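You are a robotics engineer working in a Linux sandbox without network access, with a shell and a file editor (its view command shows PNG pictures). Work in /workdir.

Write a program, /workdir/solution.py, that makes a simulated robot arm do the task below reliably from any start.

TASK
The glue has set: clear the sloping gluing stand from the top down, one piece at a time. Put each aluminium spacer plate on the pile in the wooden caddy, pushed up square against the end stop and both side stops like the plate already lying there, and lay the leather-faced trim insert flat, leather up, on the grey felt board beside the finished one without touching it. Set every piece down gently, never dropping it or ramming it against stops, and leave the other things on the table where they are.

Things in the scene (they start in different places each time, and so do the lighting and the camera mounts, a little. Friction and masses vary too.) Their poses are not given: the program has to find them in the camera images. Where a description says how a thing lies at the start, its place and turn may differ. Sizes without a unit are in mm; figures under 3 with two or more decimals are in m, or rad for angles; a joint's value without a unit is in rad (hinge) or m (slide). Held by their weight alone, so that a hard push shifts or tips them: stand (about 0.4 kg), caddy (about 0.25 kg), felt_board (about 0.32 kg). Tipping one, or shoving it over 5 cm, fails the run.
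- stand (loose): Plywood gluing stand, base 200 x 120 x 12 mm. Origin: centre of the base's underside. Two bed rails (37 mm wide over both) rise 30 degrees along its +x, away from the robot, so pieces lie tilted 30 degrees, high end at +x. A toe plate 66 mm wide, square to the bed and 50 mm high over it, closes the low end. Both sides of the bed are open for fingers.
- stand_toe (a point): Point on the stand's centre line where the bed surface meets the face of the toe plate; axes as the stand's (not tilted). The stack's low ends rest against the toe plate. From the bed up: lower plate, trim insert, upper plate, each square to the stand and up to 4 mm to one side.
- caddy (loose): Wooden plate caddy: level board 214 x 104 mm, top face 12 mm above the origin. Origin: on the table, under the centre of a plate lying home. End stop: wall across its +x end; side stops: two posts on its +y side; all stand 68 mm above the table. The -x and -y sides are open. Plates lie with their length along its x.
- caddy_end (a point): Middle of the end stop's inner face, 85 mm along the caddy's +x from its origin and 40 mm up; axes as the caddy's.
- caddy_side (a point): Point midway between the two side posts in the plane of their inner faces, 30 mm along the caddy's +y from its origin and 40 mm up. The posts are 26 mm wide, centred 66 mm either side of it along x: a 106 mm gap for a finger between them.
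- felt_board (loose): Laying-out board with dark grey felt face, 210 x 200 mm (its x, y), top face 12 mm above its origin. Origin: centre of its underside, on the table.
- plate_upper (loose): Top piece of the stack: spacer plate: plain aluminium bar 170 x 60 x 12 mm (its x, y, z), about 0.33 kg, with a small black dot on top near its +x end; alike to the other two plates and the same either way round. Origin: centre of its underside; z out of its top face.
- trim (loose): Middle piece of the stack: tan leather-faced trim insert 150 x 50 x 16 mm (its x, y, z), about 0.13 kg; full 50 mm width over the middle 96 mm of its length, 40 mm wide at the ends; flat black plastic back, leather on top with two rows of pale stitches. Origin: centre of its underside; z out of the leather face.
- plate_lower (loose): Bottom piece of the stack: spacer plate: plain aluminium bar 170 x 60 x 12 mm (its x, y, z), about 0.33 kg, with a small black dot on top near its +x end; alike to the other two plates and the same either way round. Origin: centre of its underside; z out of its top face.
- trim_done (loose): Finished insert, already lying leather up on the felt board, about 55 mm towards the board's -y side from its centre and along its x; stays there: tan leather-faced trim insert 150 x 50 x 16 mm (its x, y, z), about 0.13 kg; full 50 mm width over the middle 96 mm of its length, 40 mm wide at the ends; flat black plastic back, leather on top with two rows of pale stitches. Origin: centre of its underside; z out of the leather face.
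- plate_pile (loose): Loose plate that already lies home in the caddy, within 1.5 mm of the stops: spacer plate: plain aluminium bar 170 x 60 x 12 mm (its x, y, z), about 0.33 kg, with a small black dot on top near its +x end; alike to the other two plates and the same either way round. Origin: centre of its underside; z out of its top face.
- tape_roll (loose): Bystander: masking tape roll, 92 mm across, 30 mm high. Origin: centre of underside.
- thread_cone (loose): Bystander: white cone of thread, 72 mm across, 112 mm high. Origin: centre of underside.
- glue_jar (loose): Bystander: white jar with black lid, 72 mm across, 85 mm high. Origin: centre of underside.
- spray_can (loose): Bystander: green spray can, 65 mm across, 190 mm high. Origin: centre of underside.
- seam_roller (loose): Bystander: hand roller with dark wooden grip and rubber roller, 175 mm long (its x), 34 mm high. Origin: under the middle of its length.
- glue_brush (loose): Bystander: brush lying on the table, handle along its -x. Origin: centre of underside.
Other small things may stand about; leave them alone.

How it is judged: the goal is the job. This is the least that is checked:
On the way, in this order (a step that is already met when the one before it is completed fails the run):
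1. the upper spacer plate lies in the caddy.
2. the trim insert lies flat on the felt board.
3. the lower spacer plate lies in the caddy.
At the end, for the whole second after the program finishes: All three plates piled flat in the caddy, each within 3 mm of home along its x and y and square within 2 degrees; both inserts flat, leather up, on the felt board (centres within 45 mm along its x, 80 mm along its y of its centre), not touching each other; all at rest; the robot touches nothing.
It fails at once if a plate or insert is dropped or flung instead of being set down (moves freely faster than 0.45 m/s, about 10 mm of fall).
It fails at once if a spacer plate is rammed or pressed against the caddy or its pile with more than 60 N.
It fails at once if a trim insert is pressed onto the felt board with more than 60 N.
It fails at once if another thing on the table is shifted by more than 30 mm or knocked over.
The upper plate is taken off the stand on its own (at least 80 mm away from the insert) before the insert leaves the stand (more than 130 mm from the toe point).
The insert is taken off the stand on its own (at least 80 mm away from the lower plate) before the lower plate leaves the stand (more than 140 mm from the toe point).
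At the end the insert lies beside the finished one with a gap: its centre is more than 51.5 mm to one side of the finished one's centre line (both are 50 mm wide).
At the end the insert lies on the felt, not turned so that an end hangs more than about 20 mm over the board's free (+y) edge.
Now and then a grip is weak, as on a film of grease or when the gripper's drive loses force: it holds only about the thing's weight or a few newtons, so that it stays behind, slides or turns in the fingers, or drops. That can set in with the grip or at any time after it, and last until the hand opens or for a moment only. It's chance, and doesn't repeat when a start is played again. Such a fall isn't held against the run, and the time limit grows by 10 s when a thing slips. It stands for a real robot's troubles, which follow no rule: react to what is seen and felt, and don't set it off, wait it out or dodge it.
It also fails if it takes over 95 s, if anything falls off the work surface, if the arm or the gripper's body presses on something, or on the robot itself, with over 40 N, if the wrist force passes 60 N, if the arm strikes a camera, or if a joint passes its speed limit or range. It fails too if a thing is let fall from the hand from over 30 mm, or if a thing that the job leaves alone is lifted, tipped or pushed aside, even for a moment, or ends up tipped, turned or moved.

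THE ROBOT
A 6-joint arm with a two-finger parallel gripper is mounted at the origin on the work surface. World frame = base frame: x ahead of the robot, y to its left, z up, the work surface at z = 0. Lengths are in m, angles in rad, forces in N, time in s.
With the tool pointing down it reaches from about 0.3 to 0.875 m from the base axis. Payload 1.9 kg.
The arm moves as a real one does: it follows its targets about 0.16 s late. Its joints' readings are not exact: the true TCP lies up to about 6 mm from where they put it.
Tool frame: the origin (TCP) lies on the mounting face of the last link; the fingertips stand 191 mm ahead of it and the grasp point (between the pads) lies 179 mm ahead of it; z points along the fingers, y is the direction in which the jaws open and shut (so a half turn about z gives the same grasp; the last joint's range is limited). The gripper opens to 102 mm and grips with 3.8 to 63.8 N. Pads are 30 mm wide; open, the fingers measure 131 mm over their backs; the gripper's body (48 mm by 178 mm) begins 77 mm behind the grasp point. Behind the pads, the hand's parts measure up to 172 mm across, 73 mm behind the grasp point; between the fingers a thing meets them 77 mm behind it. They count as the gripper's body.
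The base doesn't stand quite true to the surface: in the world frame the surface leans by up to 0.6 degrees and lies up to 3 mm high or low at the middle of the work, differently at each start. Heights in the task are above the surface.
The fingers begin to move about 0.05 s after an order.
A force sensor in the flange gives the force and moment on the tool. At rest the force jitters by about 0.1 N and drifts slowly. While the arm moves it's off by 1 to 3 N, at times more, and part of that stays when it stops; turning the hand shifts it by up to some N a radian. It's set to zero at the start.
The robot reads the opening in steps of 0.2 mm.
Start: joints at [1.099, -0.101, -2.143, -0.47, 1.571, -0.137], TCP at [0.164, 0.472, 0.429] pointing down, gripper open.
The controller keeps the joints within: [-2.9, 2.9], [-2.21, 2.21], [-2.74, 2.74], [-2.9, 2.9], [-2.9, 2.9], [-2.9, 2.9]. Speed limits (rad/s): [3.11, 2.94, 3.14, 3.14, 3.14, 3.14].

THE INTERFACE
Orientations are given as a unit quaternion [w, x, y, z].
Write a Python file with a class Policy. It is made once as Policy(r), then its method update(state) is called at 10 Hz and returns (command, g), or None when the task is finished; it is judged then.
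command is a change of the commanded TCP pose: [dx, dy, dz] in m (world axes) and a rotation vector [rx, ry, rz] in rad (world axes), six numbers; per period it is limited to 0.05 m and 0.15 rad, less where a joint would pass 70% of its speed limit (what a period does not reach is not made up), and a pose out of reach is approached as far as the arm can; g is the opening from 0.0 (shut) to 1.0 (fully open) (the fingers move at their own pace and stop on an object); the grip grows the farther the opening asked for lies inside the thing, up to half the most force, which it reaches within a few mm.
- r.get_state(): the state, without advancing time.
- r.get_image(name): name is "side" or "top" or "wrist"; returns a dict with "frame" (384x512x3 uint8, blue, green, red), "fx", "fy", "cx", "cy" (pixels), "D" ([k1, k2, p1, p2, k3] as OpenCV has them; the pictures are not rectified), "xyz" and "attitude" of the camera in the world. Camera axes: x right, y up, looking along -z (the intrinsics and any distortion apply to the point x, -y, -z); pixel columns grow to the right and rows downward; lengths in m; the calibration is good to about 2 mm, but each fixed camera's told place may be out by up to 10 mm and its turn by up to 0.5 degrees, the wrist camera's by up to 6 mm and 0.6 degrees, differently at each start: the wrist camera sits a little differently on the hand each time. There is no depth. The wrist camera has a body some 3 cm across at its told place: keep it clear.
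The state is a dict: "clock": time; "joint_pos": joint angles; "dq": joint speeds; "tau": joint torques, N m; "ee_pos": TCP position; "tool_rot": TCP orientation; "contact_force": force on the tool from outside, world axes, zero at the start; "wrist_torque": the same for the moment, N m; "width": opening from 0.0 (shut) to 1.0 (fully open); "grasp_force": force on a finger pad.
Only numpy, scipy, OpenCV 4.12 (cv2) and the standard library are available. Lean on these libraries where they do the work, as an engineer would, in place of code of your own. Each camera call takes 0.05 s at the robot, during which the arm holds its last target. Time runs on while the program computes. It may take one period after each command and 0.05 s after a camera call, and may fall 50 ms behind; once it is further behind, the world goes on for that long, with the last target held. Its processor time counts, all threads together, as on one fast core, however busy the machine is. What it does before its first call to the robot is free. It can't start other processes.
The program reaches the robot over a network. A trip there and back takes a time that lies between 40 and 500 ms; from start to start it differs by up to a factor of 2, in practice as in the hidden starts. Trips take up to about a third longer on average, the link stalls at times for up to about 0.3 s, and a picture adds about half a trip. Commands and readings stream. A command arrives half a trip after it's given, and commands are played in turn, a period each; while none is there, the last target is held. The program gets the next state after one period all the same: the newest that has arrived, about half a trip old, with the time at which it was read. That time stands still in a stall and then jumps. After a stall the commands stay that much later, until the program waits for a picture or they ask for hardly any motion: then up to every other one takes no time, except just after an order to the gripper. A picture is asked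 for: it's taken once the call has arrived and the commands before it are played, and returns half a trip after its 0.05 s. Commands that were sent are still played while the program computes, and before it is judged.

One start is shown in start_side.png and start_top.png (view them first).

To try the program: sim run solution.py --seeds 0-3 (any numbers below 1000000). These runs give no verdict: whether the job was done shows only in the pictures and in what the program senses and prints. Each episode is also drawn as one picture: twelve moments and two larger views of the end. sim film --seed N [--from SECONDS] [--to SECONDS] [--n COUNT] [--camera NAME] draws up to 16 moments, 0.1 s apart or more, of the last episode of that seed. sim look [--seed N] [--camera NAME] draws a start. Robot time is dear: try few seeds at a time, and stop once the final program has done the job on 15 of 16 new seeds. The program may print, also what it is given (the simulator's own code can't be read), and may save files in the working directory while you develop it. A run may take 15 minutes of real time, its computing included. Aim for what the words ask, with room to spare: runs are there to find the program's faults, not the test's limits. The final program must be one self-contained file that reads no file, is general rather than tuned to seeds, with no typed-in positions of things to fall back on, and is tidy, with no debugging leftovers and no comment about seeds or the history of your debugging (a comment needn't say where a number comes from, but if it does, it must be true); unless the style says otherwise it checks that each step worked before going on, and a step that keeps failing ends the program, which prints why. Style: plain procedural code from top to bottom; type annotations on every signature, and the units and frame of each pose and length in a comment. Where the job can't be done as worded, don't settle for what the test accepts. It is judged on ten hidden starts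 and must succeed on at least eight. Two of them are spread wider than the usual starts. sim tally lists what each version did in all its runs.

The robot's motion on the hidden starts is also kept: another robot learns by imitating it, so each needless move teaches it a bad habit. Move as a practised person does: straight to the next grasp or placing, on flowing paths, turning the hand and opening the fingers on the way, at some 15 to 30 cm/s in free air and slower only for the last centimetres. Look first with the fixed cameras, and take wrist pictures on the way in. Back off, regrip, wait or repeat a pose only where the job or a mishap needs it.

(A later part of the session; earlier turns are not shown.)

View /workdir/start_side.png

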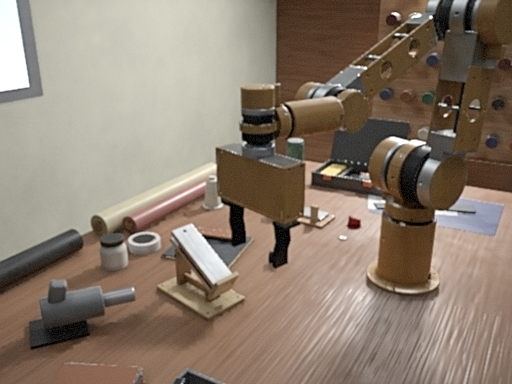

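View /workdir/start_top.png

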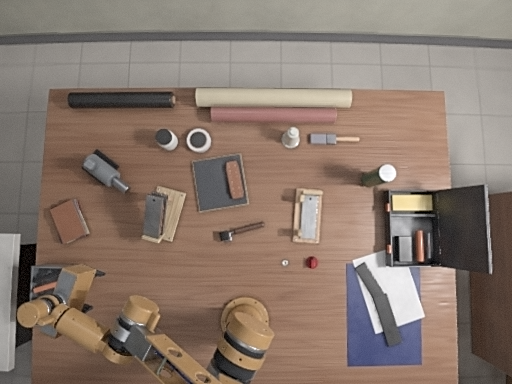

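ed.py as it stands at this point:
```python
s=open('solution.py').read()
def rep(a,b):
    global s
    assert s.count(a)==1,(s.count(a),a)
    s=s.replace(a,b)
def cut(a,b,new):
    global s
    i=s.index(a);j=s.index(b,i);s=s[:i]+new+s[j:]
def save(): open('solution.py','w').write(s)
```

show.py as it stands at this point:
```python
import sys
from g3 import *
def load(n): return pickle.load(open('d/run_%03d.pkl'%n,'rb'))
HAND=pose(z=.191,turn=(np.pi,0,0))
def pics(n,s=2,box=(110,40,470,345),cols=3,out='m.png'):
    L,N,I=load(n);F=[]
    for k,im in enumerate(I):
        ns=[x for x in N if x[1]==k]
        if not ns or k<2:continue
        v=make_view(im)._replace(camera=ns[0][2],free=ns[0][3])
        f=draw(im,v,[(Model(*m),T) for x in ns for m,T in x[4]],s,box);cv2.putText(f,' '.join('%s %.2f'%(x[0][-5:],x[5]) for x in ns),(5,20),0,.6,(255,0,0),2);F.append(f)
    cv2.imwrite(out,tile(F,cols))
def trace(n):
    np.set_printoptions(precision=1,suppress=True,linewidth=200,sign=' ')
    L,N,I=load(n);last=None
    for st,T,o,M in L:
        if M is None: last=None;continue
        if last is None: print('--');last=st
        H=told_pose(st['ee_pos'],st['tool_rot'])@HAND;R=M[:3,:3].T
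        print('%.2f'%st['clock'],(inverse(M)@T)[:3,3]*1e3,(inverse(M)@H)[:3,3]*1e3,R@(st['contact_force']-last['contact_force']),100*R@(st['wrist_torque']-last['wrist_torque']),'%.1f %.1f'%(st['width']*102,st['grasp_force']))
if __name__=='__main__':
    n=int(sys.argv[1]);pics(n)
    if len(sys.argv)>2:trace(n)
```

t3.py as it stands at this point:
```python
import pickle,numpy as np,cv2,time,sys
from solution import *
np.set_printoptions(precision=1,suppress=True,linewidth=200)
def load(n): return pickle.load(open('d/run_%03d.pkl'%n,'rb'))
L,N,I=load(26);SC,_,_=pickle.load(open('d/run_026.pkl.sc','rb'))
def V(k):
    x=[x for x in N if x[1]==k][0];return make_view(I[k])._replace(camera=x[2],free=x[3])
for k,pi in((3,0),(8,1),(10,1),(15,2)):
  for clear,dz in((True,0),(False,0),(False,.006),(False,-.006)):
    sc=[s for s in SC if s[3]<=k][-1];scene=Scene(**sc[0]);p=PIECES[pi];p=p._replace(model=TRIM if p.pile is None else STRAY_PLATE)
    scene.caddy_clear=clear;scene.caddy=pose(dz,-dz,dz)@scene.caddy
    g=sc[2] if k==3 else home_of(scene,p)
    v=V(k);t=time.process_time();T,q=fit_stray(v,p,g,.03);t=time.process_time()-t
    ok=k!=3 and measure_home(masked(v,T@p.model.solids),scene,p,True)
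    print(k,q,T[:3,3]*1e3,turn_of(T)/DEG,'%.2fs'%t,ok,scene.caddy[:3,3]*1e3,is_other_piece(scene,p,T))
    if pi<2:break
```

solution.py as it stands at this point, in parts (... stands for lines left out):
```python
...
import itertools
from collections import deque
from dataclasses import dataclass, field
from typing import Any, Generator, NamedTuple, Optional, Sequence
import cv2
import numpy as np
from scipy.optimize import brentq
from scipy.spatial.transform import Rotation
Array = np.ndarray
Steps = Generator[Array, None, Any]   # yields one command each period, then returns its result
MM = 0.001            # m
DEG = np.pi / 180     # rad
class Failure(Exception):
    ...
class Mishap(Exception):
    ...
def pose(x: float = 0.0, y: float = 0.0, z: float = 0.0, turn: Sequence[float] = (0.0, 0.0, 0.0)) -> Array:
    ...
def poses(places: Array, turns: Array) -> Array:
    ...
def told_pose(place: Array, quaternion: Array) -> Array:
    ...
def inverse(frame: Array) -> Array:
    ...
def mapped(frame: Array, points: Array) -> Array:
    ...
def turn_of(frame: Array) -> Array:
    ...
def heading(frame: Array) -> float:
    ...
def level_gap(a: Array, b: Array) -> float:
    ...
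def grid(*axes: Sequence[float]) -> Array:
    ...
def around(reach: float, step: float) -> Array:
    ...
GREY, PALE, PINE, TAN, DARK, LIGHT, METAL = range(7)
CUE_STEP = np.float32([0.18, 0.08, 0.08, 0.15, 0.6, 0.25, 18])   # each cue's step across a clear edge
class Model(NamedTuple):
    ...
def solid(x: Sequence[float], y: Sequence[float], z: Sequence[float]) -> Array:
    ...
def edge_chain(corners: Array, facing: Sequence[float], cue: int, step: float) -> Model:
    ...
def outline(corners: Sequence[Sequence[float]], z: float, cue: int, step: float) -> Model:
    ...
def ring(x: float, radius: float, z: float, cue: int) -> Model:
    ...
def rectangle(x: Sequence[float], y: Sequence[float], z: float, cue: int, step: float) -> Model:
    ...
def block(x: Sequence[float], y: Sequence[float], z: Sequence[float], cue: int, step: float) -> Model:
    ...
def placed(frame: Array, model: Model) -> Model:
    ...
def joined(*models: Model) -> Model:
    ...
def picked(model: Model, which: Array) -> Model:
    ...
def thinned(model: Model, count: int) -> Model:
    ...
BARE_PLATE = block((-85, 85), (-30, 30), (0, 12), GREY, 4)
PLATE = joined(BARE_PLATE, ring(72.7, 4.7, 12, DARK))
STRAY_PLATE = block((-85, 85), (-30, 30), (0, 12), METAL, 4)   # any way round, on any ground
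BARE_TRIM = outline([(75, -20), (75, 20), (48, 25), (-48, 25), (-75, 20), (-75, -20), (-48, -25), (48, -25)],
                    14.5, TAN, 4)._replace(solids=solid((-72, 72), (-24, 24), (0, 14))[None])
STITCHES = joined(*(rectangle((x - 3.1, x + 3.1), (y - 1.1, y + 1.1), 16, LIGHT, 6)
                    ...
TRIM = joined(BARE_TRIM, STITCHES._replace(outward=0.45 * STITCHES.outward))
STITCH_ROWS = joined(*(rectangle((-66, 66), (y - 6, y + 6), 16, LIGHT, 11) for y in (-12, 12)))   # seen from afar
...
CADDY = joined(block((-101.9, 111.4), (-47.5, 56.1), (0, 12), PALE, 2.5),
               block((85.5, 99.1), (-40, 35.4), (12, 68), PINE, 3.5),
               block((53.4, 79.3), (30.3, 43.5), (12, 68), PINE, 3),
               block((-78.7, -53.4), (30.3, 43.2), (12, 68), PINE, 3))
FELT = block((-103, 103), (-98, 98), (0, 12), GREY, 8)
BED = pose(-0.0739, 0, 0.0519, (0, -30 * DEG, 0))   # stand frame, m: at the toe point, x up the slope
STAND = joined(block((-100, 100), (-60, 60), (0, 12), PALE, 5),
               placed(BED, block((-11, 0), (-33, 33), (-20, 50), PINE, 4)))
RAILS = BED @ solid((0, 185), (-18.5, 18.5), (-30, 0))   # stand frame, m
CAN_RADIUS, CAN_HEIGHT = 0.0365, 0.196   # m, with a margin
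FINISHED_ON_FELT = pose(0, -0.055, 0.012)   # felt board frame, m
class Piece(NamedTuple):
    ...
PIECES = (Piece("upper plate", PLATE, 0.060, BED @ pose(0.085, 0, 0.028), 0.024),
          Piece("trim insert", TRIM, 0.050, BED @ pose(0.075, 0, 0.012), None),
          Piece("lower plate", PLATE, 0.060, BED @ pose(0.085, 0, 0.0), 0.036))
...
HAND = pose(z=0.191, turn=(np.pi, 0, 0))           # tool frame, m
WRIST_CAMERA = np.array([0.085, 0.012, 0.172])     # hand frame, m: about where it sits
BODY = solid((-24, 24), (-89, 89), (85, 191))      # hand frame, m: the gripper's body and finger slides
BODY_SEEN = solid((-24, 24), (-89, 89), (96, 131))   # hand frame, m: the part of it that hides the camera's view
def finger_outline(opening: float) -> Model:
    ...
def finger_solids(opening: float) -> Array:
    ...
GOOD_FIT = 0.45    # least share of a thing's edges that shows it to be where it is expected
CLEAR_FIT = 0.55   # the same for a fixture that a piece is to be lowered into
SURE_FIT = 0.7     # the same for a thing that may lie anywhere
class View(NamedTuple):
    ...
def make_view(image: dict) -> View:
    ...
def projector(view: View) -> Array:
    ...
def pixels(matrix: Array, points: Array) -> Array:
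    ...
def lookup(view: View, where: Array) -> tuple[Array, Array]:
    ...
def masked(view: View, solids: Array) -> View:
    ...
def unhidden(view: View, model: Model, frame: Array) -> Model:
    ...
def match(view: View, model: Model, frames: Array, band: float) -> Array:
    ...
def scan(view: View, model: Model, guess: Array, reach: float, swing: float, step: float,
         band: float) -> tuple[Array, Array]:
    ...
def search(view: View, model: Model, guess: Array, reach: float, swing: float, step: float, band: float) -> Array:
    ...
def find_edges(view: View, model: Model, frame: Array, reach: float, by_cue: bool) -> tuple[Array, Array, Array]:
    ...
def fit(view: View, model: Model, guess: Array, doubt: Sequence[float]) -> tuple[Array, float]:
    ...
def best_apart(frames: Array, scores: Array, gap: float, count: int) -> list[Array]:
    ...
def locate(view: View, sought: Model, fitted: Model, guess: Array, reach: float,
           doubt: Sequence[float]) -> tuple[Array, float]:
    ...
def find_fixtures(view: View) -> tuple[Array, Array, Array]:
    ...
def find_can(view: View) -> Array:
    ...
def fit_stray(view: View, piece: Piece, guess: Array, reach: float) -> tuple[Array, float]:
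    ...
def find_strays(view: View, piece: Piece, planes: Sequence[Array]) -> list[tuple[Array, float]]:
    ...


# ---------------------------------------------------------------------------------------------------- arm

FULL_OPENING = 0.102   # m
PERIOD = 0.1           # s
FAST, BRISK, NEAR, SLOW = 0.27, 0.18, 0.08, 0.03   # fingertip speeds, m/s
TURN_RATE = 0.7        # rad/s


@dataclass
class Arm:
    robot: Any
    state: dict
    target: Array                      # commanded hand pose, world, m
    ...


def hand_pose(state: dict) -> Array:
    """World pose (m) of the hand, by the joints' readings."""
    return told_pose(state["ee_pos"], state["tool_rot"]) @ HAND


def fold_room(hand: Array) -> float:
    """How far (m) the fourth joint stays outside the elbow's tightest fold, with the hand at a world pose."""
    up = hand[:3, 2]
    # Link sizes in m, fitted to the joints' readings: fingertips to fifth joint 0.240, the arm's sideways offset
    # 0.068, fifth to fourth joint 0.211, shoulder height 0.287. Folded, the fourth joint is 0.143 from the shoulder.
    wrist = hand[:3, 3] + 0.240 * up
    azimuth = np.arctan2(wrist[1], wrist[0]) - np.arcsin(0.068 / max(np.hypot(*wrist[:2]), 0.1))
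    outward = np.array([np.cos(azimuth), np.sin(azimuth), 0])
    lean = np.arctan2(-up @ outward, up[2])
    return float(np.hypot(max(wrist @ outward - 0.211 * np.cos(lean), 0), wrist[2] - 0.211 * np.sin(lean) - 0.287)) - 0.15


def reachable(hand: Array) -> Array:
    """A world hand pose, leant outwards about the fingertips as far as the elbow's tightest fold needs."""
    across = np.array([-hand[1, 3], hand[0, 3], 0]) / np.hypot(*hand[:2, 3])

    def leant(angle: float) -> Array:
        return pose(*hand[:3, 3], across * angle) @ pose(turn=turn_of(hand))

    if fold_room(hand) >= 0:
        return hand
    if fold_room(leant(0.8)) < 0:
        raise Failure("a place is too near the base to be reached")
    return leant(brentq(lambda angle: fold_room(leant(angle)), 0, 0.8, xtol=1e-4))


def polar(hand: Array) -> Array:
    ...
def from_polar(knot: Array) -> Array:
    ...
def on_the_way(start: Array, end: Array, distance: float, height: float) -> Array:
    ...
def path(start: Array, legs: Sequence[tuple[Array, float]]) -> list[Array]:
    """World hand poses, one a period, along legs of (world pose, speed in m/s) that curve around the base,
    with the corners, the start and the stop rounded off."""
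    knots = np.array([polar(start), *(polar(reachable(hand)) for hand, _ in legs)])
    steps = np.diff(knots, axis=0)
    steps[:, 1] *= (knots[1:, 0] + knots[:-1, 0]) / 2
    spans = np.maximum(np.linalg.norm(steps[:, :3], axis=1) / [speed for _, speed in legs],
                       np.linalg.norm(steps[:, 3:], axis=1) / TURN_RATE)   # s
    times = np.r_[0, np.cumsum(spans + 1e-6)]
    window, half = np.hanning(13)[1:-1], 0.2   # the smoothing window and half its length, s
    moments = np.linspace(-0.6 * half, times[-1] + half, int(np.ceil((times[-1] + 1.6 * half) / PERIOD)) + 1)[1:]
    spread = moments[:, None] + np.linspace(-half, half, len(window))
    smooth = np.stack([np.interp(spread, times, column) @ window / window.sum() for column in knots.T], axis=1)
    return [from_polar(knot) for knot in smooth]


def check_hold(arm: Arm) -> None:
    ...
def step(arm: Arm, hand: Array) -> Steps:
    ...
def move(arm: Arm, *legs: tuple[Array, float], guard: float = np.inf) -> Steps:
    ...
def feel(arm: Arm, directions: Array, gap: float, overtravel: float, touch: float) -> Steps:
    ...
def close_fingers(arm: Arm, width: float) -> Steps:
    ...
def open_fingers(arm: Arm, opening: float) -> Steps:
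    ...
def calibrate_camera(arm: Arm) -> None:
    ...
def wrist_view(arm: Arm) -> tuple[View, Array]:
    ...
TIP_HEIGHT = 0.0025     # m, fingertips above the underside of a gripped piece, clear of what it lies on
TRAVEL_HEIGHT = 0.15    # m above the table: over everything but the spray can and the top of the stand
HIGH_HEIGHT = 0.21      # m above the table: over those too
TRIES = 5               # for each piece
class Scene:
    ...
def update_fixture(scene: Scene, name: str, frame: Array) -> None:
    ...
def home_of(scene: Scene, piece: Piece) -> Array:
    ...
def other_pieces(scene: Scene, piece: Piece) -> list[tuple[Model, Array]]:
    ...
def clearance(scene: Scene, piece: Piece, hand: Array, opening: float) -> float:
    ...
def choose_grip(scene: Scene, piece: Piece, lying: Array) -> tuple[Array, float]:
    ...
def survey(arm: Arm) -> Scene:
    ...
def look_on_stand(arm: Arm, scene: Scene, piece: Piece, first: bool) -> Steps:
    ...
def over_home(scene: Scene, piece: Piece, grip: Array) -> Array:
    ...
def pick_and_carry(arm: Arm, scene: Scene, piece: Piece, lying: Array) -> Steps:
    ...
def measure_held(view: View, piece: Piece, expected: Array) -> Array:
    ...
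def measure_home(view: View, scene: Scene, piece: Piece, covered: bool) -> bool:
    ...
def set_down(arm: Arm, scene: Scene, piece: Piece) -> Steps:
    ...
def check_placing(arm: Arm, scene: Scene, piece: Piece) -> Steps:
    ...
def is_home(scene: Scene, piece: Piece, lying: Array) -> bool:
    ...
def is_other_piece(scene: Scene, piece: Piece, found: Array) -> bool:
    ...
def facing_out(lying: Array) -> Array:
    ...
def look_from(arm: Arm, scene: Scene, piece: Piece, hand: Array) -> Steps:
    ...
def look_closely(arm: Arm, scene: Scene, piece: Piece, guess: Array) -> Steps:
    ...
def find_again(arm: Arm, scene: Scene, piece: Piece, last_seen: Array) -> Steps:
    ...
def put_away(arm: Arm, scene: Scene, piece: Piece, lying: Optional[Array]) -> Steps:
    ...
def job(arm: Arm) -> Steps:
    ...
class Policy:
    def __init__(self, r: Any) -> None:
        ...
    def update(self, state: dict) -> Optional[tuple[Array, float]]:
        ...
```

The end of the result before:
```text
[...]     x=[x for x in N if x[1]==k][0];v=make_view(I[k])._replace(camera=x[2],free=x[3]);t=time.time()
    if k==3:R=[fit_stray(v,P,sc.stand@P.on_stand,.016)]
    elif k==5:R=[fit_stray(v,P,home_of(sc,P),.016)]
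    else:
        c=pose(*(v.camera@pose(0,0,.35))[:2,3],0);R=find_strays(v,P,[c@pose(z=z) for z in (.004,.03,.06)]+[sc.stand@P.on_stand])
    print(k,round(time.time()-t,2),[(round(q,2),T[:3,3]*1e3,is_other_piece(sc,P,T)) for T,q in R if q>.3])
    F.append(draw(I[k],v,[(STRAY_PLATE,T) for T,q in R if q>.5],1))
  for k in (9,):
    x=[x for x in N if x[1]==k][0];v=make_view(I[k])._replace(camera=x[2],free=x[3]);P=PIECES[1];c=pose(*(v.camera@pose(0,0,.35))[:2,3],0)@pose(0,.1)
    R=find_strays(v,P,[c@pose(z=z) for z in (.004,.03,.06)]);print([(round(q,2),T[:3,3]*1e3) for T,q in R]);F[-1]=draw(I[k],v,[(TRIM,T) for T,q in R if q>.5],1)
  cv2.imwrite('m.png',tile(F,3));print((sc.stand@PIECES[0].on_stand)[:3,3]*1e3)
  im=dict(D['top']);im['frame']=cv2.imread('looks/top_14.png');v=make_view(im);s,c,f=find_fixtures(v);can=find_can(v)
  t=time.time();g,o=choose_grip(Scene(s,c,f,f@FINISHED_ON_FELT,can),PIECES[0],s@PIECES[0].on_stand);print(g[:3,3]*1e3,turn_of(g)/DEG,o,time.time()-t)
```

```bash
cd /workdir; cat > sp.py <<'E'
import pickle,sys,numpy as np,cv2
from solution import *
L,N,I=pickle.load(open('d/run_%03d.pkl'%int(sys.argv[1]),'rb'))
t=np.array([l[0]['clock'] for l in L]);H=np.array([hand_pose(l[0]) for l in L]);k=np.r_[True,np.diff(t)>1e-3];w=np.array([l[0]['width'] for l in L])[k];t=t[k];H=H[k]
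v=np.linalg.norm(np.diff(H[:,:3,3],axis=0),axis=1)/np.diff(t);tm=(t[1:]+t[:-1])/2
im=np.full((700,1600,3),255,np.uint8);X=lambda t:(t/t.max()*0+t*42+20).astype(int)
for y in(0,.1,.2,.3):cv2.line(im,(0,int(340-y*1000)),(1600,int(340-y*1000)),(220,220,220));cv2.line(im,(0,int(690-y*1000)),(1600,int(690-y*1000)),(220,220,220))
for s in range(0,38,2):cv2.putText(im,str(s),(int(s*42+15),360),0,.4,(0,0,0))
cv2.polylines(im,[np.c_[X(tm),340-v*1000].astype(np.int32)],False,(200,0,0),1)
cv2.polylines(im,[np.c_[X(t),690-H[:,2,3]*1000].astype(np.int32)],False,(0,0,200),1)
cv2.polylines(im,[np.c_[X(t),690-w*102].astype(np.int32)],False,(0,150,0),1)
cv2.imwrite('m.png',im);print('still share',np.diff(t)[v<.005].sum(),t[-1])
E
python sp.py 23
```

View /workdir/m.png

```text
still share 7.650000000000011 35.2
```

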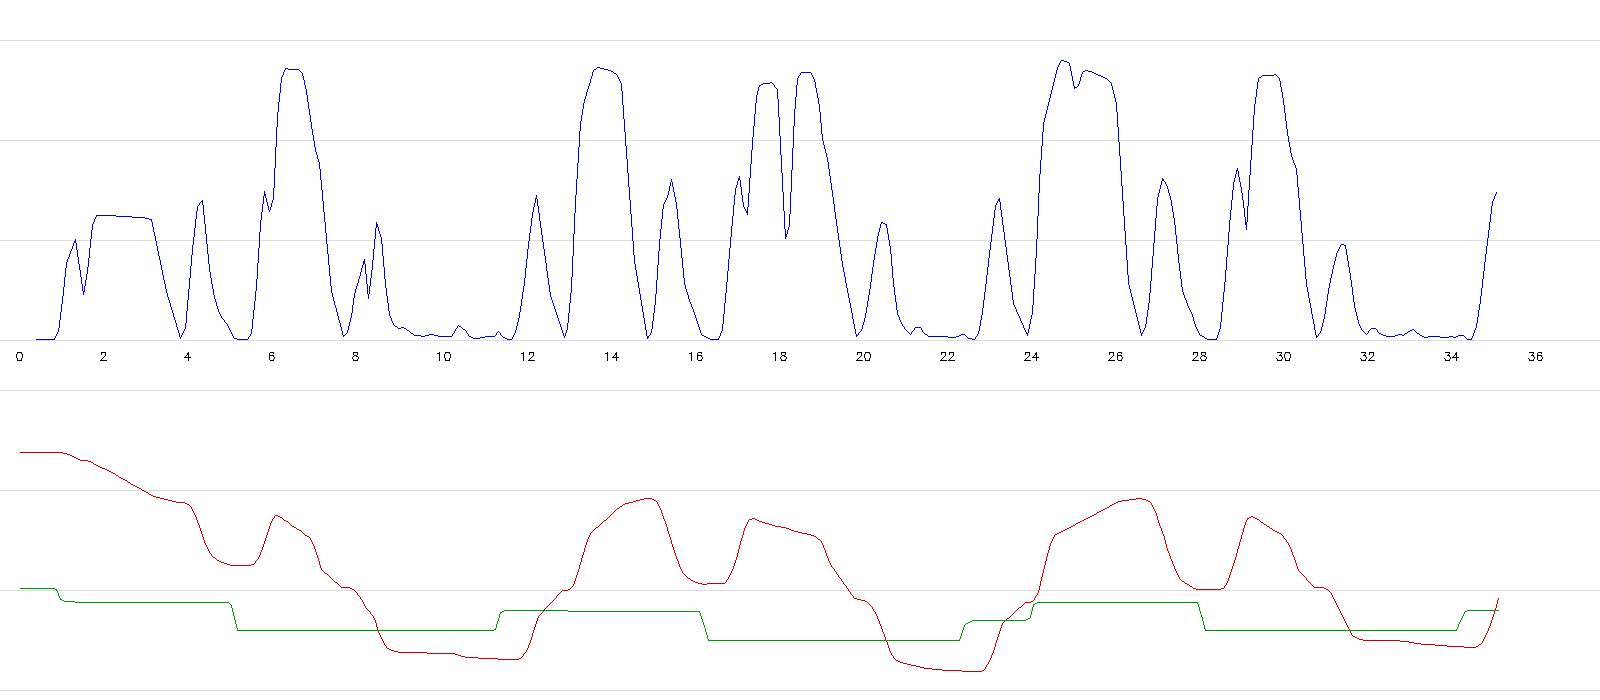

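```bash
cd /workdir; cat > js.py <<'E'
import pickle,glob,numpy as np
from solution import *
np.set_printoptions(precision=2,suppress=True,linewidth=200)
lim=np.array([3.11,2.94,3.14,3.14,3.14,3.14])
for f in sorted(glob.glob('d/run_*.pkl')):
    try:L,N,I=pickle.load(open(f,'rb'))
    except Exception:continue
    dq=np.abs([l[0]['dq'] for l in L])/lim;k=dq.max(1).argmax();q=np.array([l[0]['joint_pos'] for l in L])
    st=[x[4][0][1] for x in N if 'stand' in x[0]]
    print(f,dq.max(0),'t %.1f'%L[k][0]['clock'],hand_pose(L[k][0])[:3,3],'qmax',np.abs(q).max(0),'stand r %.2f'%(np.hypot(*st[0][:2,3]) if st else 0))
E
python js.py
```

```text
d/run_000.pkl [0.28 0.29 0.19 0.29 0.12 0.15] t 3.3 [ 0.42 -0.1   0.22] qmax [1.1  0.87 2.74 1.65 1.81 0.59] stand r 0.64
d/run_001.pkl [0.2  0.2  0.1  0.28 0.13 0.15] t 31.2 [ 0.54 -0.19  0.17] qmax [1.1  0.72 2.35 1.77 1.83 0.46] stand r 0.64
d/run_002.pkl [0.21 0.23 0.2  0.35 0.13 0.23] t 6.3 [0.55 0.16 0.17] qmax [1.1  0.69 2.46 1.9  1.62 0.71] stand r 0.59
d/run_003.pkl [0.16 0.2  0.14 0.32 0.06 0.18] t 14.2 [ 0.59 -0.01  0.18] qmax [1.1  0.76 2.36 1.87 1.66 0.6 ] stand r 0.64
d/run_004.pkl [0.16 0.19 0.1  0.3  0.07 0.1 ] t 17.7 [0.56 0.27 0.16] qmax [1.1  0.79 2.24 1.71 1.6  0.37] stand r 0.69
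d/run_005.pkl [0.19 0.22 0.19 0.34 0.12 0.15] t 18.6 [0.55 0.21 0.16] qmax [1.1  0.71 2.44 1.88 1.59 0.46] stand r 0.60
d/run_006.pkl [0.18 0.44 0.24 0.42 0.07 0.13] t 3.4 [0.45 0.21 0.16] qmax [1.1  0.82 2.68 2.42 1.74 0.8 ] stand r 0.53
d/run_008.pkl [0.19 0.27 0.23 0.25 0.16 0.23] t 22.5 [0.45 0.03 0.23] qmax [1.1  0.46 2.46 1.58 2.02 0.99] stand r 0.57
d/run_009.pkl [0.22 0.23 0.06 0.2  0.14 0.18] t 31.4 [ 0.41 -0.38  0.14] qmax [1.17 0.52 2.45 1.53 2.08 1.18] stand r 0.57
d/run_010.pkl [0.16 0.2  0.3  0.46 0.07 0.15] t 57.2 [ 0.6  -0.18  0.09] qmax [1.1  0.79 2.24 1.71 1.6  0.36] stand r 0.69
d/run_011.pkl [0.19 0.51 0.13 0.56 0.11 0.15] t 3.5 [0.5  0.19 0.16] qmax [1.1  1.05 2.52 2.64 1.87 0.91] stand r 0.59
d/run_012.pkl [0.2  0.27 0.12 0.41 0.07 0.18] t 18.1 [0.49 0.1  0.16] qmax [1.1  0.69 2.58 2.03 1.65 0.64] stand r 0.56
d/run_013.pkl [0.2  0.55 0.18 0.55 0.12 0.15] t 3.5 [0.5  0.19 0.16] qmax [1.1  1.12 2.52 2.64 1.88 0.95] stand r 0.59
d/run_014.pkl [0.22 0.27 0.24 0.41 0.13 0.21] t 28.4 [ 0.53 -0.16  0.17] qmax [1.1  0.68 2.6  2.   1.8  1.05] stand r 0.56
d/run_015.pkl [0.23 0.29 0.13 0.28 0.14 0.19] t 16.4 [ 0.41 -0.29  0.15] qmax [1.1  0.74 2.64 1.97 1.91 0.65] stand r 0.54
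d/run_016.pkl [0.19 0.16 0.05 0.16 0.11 0.18] t 6.3 [0.51 0.33 0.17] qmax [1.1  0.61 2.25 1.49 1.59 0.88] stand r 0.64
d/run_017.pkl [0.22 0.48 0.2  0.46 0.1  0.23] t 14.3 [0.45 0.03 0.16] qmax [1.1  0.72 2.72 2.24 1.65 0.65] stand r 0.50
d/run_018.pkl [0.21 0.35 0.17 0.46 0.09 0.2 ] t 18.2 [0.46 0.13 0.16] qmax [1.1  0.71 2.72 2.18 1.68 0.97] stand r 0.51
d/run_019.pkl [0.19 0.24 0.25 0.34 0.1  0.2 ] t 26.0 [ 0.56 -0.01  0.16] qmax [1.1  0.77 2.51 1.98 1.61 0.41] stand r 0.59
d/run_020.pkl [0.25 0.28 0.11 0.24 0.16 0.23] t 28.9 [0.39 0.3  0.15] qmax [1.1  0.56 2.57 1.84 1.58 0.88] stand r 0.51
d/run_021.pkl [0.24 0.3  0.23 0.43 0.15 0.23] t 20.3 [ 0.56 -0.    0.07] qmax [1.1  0.66 2.7  2.04 1.89 0.6 ] stand r 0.52
d/run_022.pkl [0.24 0.3  0.17 0.3  0.15 0.22] t 5.1 [ 0.41 -0.24  0.17] qmax [1.1  0.65 2.7  2.04 1.9  0.63] stand r 0.52
d/run_023.pkl [0.26 0.27 0.11 0.23 0.17 0.23] t 29.1 [0.39 0.3  0.15] qmax [1.1  0.56 2.57 1.83 1.58 0.88] stand r 0.51
d/run_024.pkl [0.2  0.18 0.06 0.19 0.15 0.19] t 26.6 [0.48 0.33 0.18] qmax [1.1  0.7  2.25 1.53 1.59 0.93] stand r 0.64
d/run_025.pkl [0.22 0.24 0.08 0.19 0.14 0.19] t 31.4 [ 0.45 -0.34  0.14] qmax [1.1  0.58 2.46 1.66 2.01 0.97] stand r 0.58
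d/run_026.pkl [0.23 0.27 0.18 0.29 0.13 0.22] t 28.3 [ 0.46 -0.15  0.17] qmax [1.1  0.67 2.6  1.94 1.63 0.86] stand r 0.55
```

```bash
cd /workdir; cat > js2.py <<'E'
import pickle,glob,numpy as np
from solution import *
np.set_printoptions(precision=2,suppress=True,linewidth=200)
lim=np.array([3.11,2.94,3.14,3.14,3.14,3.14])
def el(hand):
    up = hand[:3, 2];wrist = hand[:3, 3] + 0.240 * up
    azimuth = np.arctan2(wrist[1], wrist[0]) - np.arcsin(0.068 / max(np.hypot(*wrist[:2]), 0.1))
    outward = np.array([np.cos(azimuth), np.sin(azimuth), 0]);lean = np.arctan2(-up @ outward, up[2])
    return np.arctan2(wrist[2] - 0.211 * np.sin(lean) - 0.287,wrist @ outward - 0.211 * np.cos(lean))
for n in(6,11,13,17,18,21,12,10,23):
    L,N,I=pickle.load(open('d/run_%03d.pkl'%n,'rb'))
    dq=np.abs([l[0]['dq'] for l in L])/lim;e=np.array([el(l[1]) for l in L]);r=np.abs(np.diff(e))*10
    print(n,'dq %.2f at %d'%(dq.max(),dq.max(1).argmax()),'elev rate %.2f at %d'%(r.max(),r.argmax()))
    # discrepancy target vs hand at rest
    d=[np.linalg.norm((l[1]-hand_pose(l[0]))[:3,3]) for l in L if l[0]['grasp_force']>20 and np.abs(l[0]['dq']).max()<.01];print('   rest gap mm',np.percentile(d,[10,50,90])*1e3)
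E
python js2.py
```

```text
6 dq 0.44 at 25 elev rate 1.29 at 20
   rest gap mm [ 1.57  2.39 21.2 ]
11 dq 0.56 at 26 elev rate 1.38 at 22
   rest gap mm [ 9.2  14.46 19.72]
13 dq 0.55 at 26 elev rate 1.49 at 232
   rest gap mm [ 1.45  3.44 20.61]
17 dq 0.48 at 122 elev rate 1.41 at 118
   rest gap mm [ 1.88  7.89 21.52]
18 dq 0.46 at 165 elev rate 0.92 at 141
   rest gap mm [ 1.44  3.48 20.98]
21 dq 0.43 at 181 elev rate 0.83 at 268
   rest gap mm [ 1.48  3.88 20.26]
12 dq 0.41 at 166 elev rate 0.71 at 159
   rest gap mm [ 1.59  3.6  21.53]
10 dq 0.46 at 495 elev rate 0.54 at 242
   rest gap mm [ 1.25  3.75 20.46]
23 dq 0.27 at 253 elev rate 0.80 at 126
   rest gap mm [ 1.24  8.3  21.64]
```

```bash
cd /workdir; cat > e.py <<'E'
from ed import *
cut('def fold_room','def reachable','''def fourth_joint(hand: Array) -> complex:
    """Place (m) of the fourth joint in the arm's plane, outwards + 1j * upwards from the shoulder, with the hand
    at a world pose (m)."""
    up = hand[:3, 2]
    # Link sizes in m, fitted to the joints' readings: fingertips to fifth joint 0.240, the arm's sideways offset
    # 0.068, fifth to fourth joint 0.211, shoulder height 0.287.
    wrist = hand[:3, 3] + 0.240 * up
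    azimuth = np.arctan2(wrist[1], wrist[0]) - np.arcsin(0.068 / max(np.hypot(*wrist[:2]), 0.1))
    outward = np.array([np.cos(azimuth), np.sin(azimuth), 0])
    lean = np.arctan2(-up @ outward, up[2])
    return complex(max(wrist @ outward - 0.211 * np.cos(lean), 0), wrist[2] - 0.211 * np.sin(lean) - 0.287)


def fold_room(hand: Array) -> float:
    """How far (m) the fourth joint stays outside the elbow's tightest fold, with the hand at a world pose (m)."""
    return abs(fourth_joint(hand)) - TIGHTEST_FOLD


''')
rep('''TURN_RATE = 0.7        # rad/s
''','''TURN_RATE = 0.7        # of the hand, rad/s
SHOULDER_RATE = 0.9    # rad/s: well short of the speed at which the controller cuts commands short
TIGHTEST_FOLD = 0.15   # m, least distance from the shoulder to the fourth joint, with a margin
''')
rep('''    knots = np.array([polar(start), *(polar(reachable(hand)) for hand, _ in legs)])
''','''    corners = [start, *(reachable(hand) for hand, _ in legs)]
    knots = np.array([polar(hand) for hand in corners])
''')
rep('''    spans = np.maximum(np.linalg.norm(steps[:, :3], axis=1) / [speed for _, speed in legs],
                       np.linalg.norm(steps[:, 3:], axis=1) / TURN_RATE)   # s
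''','''    spans = np.max([np.linalg.norm(steps[:, :3], axis=1) / [speed for _, speed in legs],
                    np.linalg.norm(steps[:, 3:], axis=1) / TURN_RATE,
                    np.abs(np.diff(np.angle([fourth_joint(hand) for hand in corners]))) / SHOULDER_RATE], axis=0)   # s
''')
save()
E
python e.py; (cat solution.py hooks.py; echo "PLAN={'upper plate':.96,'trim insert':.12,'lower plate':.25}"; cat inject.py) > dev_drop.py; sim run dev_drop.py --seeds 211
```

```text
seed 211: ran (54.53 s, 3.52 s of it while the program computed)
  peaks (forces smoothed over 0.04 s; joint_speed as a share of its limit): {'wrist_N': 8.25, 'joint_speed': 0.35}
  printed:
    d/run_027.pkl
    7.0 INJECT upper plate
    upper plate: it slipped out of the fingers
    9.0 close 0.52 [ 549.7 -283.3   18.3] [ 3.  12.  -0.2]
    12.9 close 0.96 [ 547.4 -269.6   66.7] [ 0.1 -0.4 -0.8]
    12.9 LIES upper plate [ 7.5 15.3 44.2] [ 0.1 -0.5 -3.1] False
    16.0 held [-0.2 -0.1  0.1] [ 0.   0.1 -0.2]
    18.3 feel True cmd [0.9 2. ] meas [1.  0.9] F [-0.7 -1.6  0.1] 1.1s
    18.9 feel True cmd [-0.3] meas [-2.] F [0.7 0.2 3. ] 0.6s
    20.3 LIES upper plate [ 0.1  0.  -0.3] [ 0. -0. -0.] True
    24.4 INJECT trim insert
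    trim insert: it slipped out of the fingers
    27.0 close 0.71 [561.2  -5.9  97.4] [-1.9 -5.1  4.8]
    27.0 LIES trim insert [ 118.7 -237.3   87.1] [-1.5 -5.3 12.8] False
    31.2 held [-26.1  -0.1   1.8] [ 0.  -0.4 -0.1]
    33.3 feel True cmd [-0.4] meas [-2.3] F [-1.3 -0.   5.8] 0.5s
    34.6 LIES trim insert [-0.5  1.  -0.3] [ 0.  -0.1  0.1] True
    39.0 INJECT lower plate
    lower plate: it slipped out of the fingers
    44.0 close 1.0 [ 558.4 -139.5   -0.8] [-0.2 -0.5 -1.4]
    44.0 LIES lower plate [ 21.3 143.1 -36.2] [-0.4 -0.7 -3.3] False
    48.7 held [-0.6 -0.2 -0.4] [ 0.   0.3 -0.1]
    50.8 feel True cmd [0.6 1.3] meas [ 0.1 -0.2] F [-3.2 -1.4  0.2] 0.9s
    51.6 feel True cmd [0.7] meas [-0.9] F [-0.4 -0.4  2.3] 0.8s
    53.1 LIES lower plate [-0.3 -0.1 -0.2] [0.  0.1 0.1] True
    done: the stand is clear
    shares amera:0.94 stand:0.98 stand:0.79 stray:0.52 stray:1.00 stray:0.51 stray:0.54 stray:0.53 stray:0.46 stray:0.97 stray:0.40 stray:0.96 _home:0.92 _held:1.00 _home:0.92 _home:0.98 acing:1.00 stand:0.95 stand:1.00 stray:0.71 _held:0.60 _held:1.00 _home:1.00 _home:1.00 acing:1.00 stand:0.98 stand:0.96 stray:1.00 stray:0.95 stray:0.94 stray:0.68 stray:1.00 stray:0.31 stray:1.00 stray:1.00 _held:1.00 _home:0.92 _home:0.95 acing:1.00
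seed 211 drawn, picture: /workdir/pics/film_30_211.png
1 run
```

```bash
cd /workdir; python -c "
from show import *
pics(27,cols=4,s=1.3)"
```

View /workdir/m.png

```text
Traceback (most recent call last):
  File "<string>", line 3, in <module>
    pics(27,cols=4,s=1.3)
    ~~~~^^^^^^^^^^^^^^^^^
  File "/workdir/show.py", line 11, in pics
    f=draw(im,v,[(Model(*m),T) for x in ns for m,T in x[4]],s,box);cv2.putText(f,' '.join('%s %.2f'%(x[0][-5:],x[5]) for x in ns),(5,20),0,.6,(255,0,0),2);F.append(f)
  File "/workdir/g3.py", line 9, in draw
    if box: f=f[box[1]*s:box[3]*s,box[0]*s:box[2]*s]
              ~^^^^^^^^^^^^^^^^^^^^^^^^^^^^^^^^^^^^^
TypeError: slice indices must be integers or None or have an __index__ method
```

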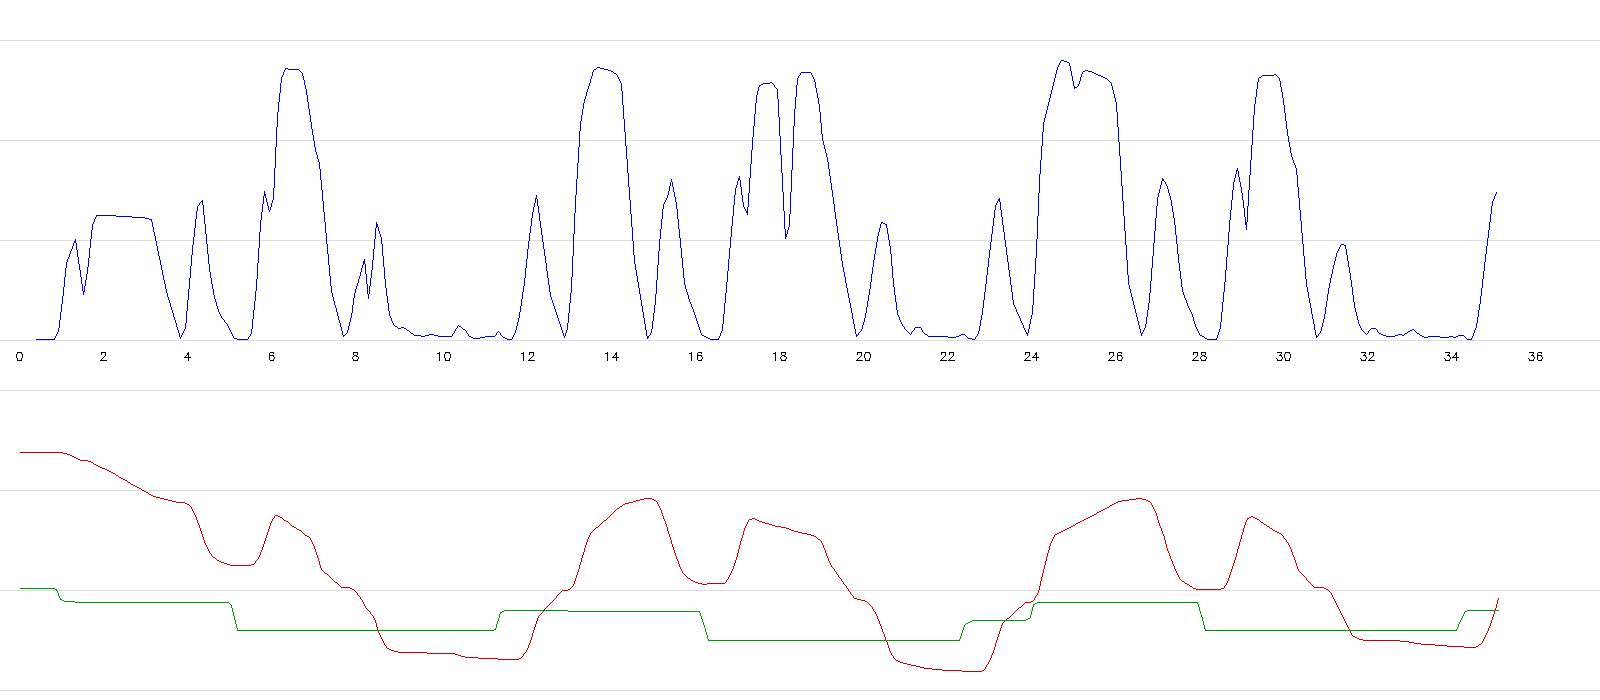

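```bash
cd /workdir; python -c "
from show import *
pics(27,cols=4,s=1,box=(0,0,512,384))"
```

View /workdir/m.png

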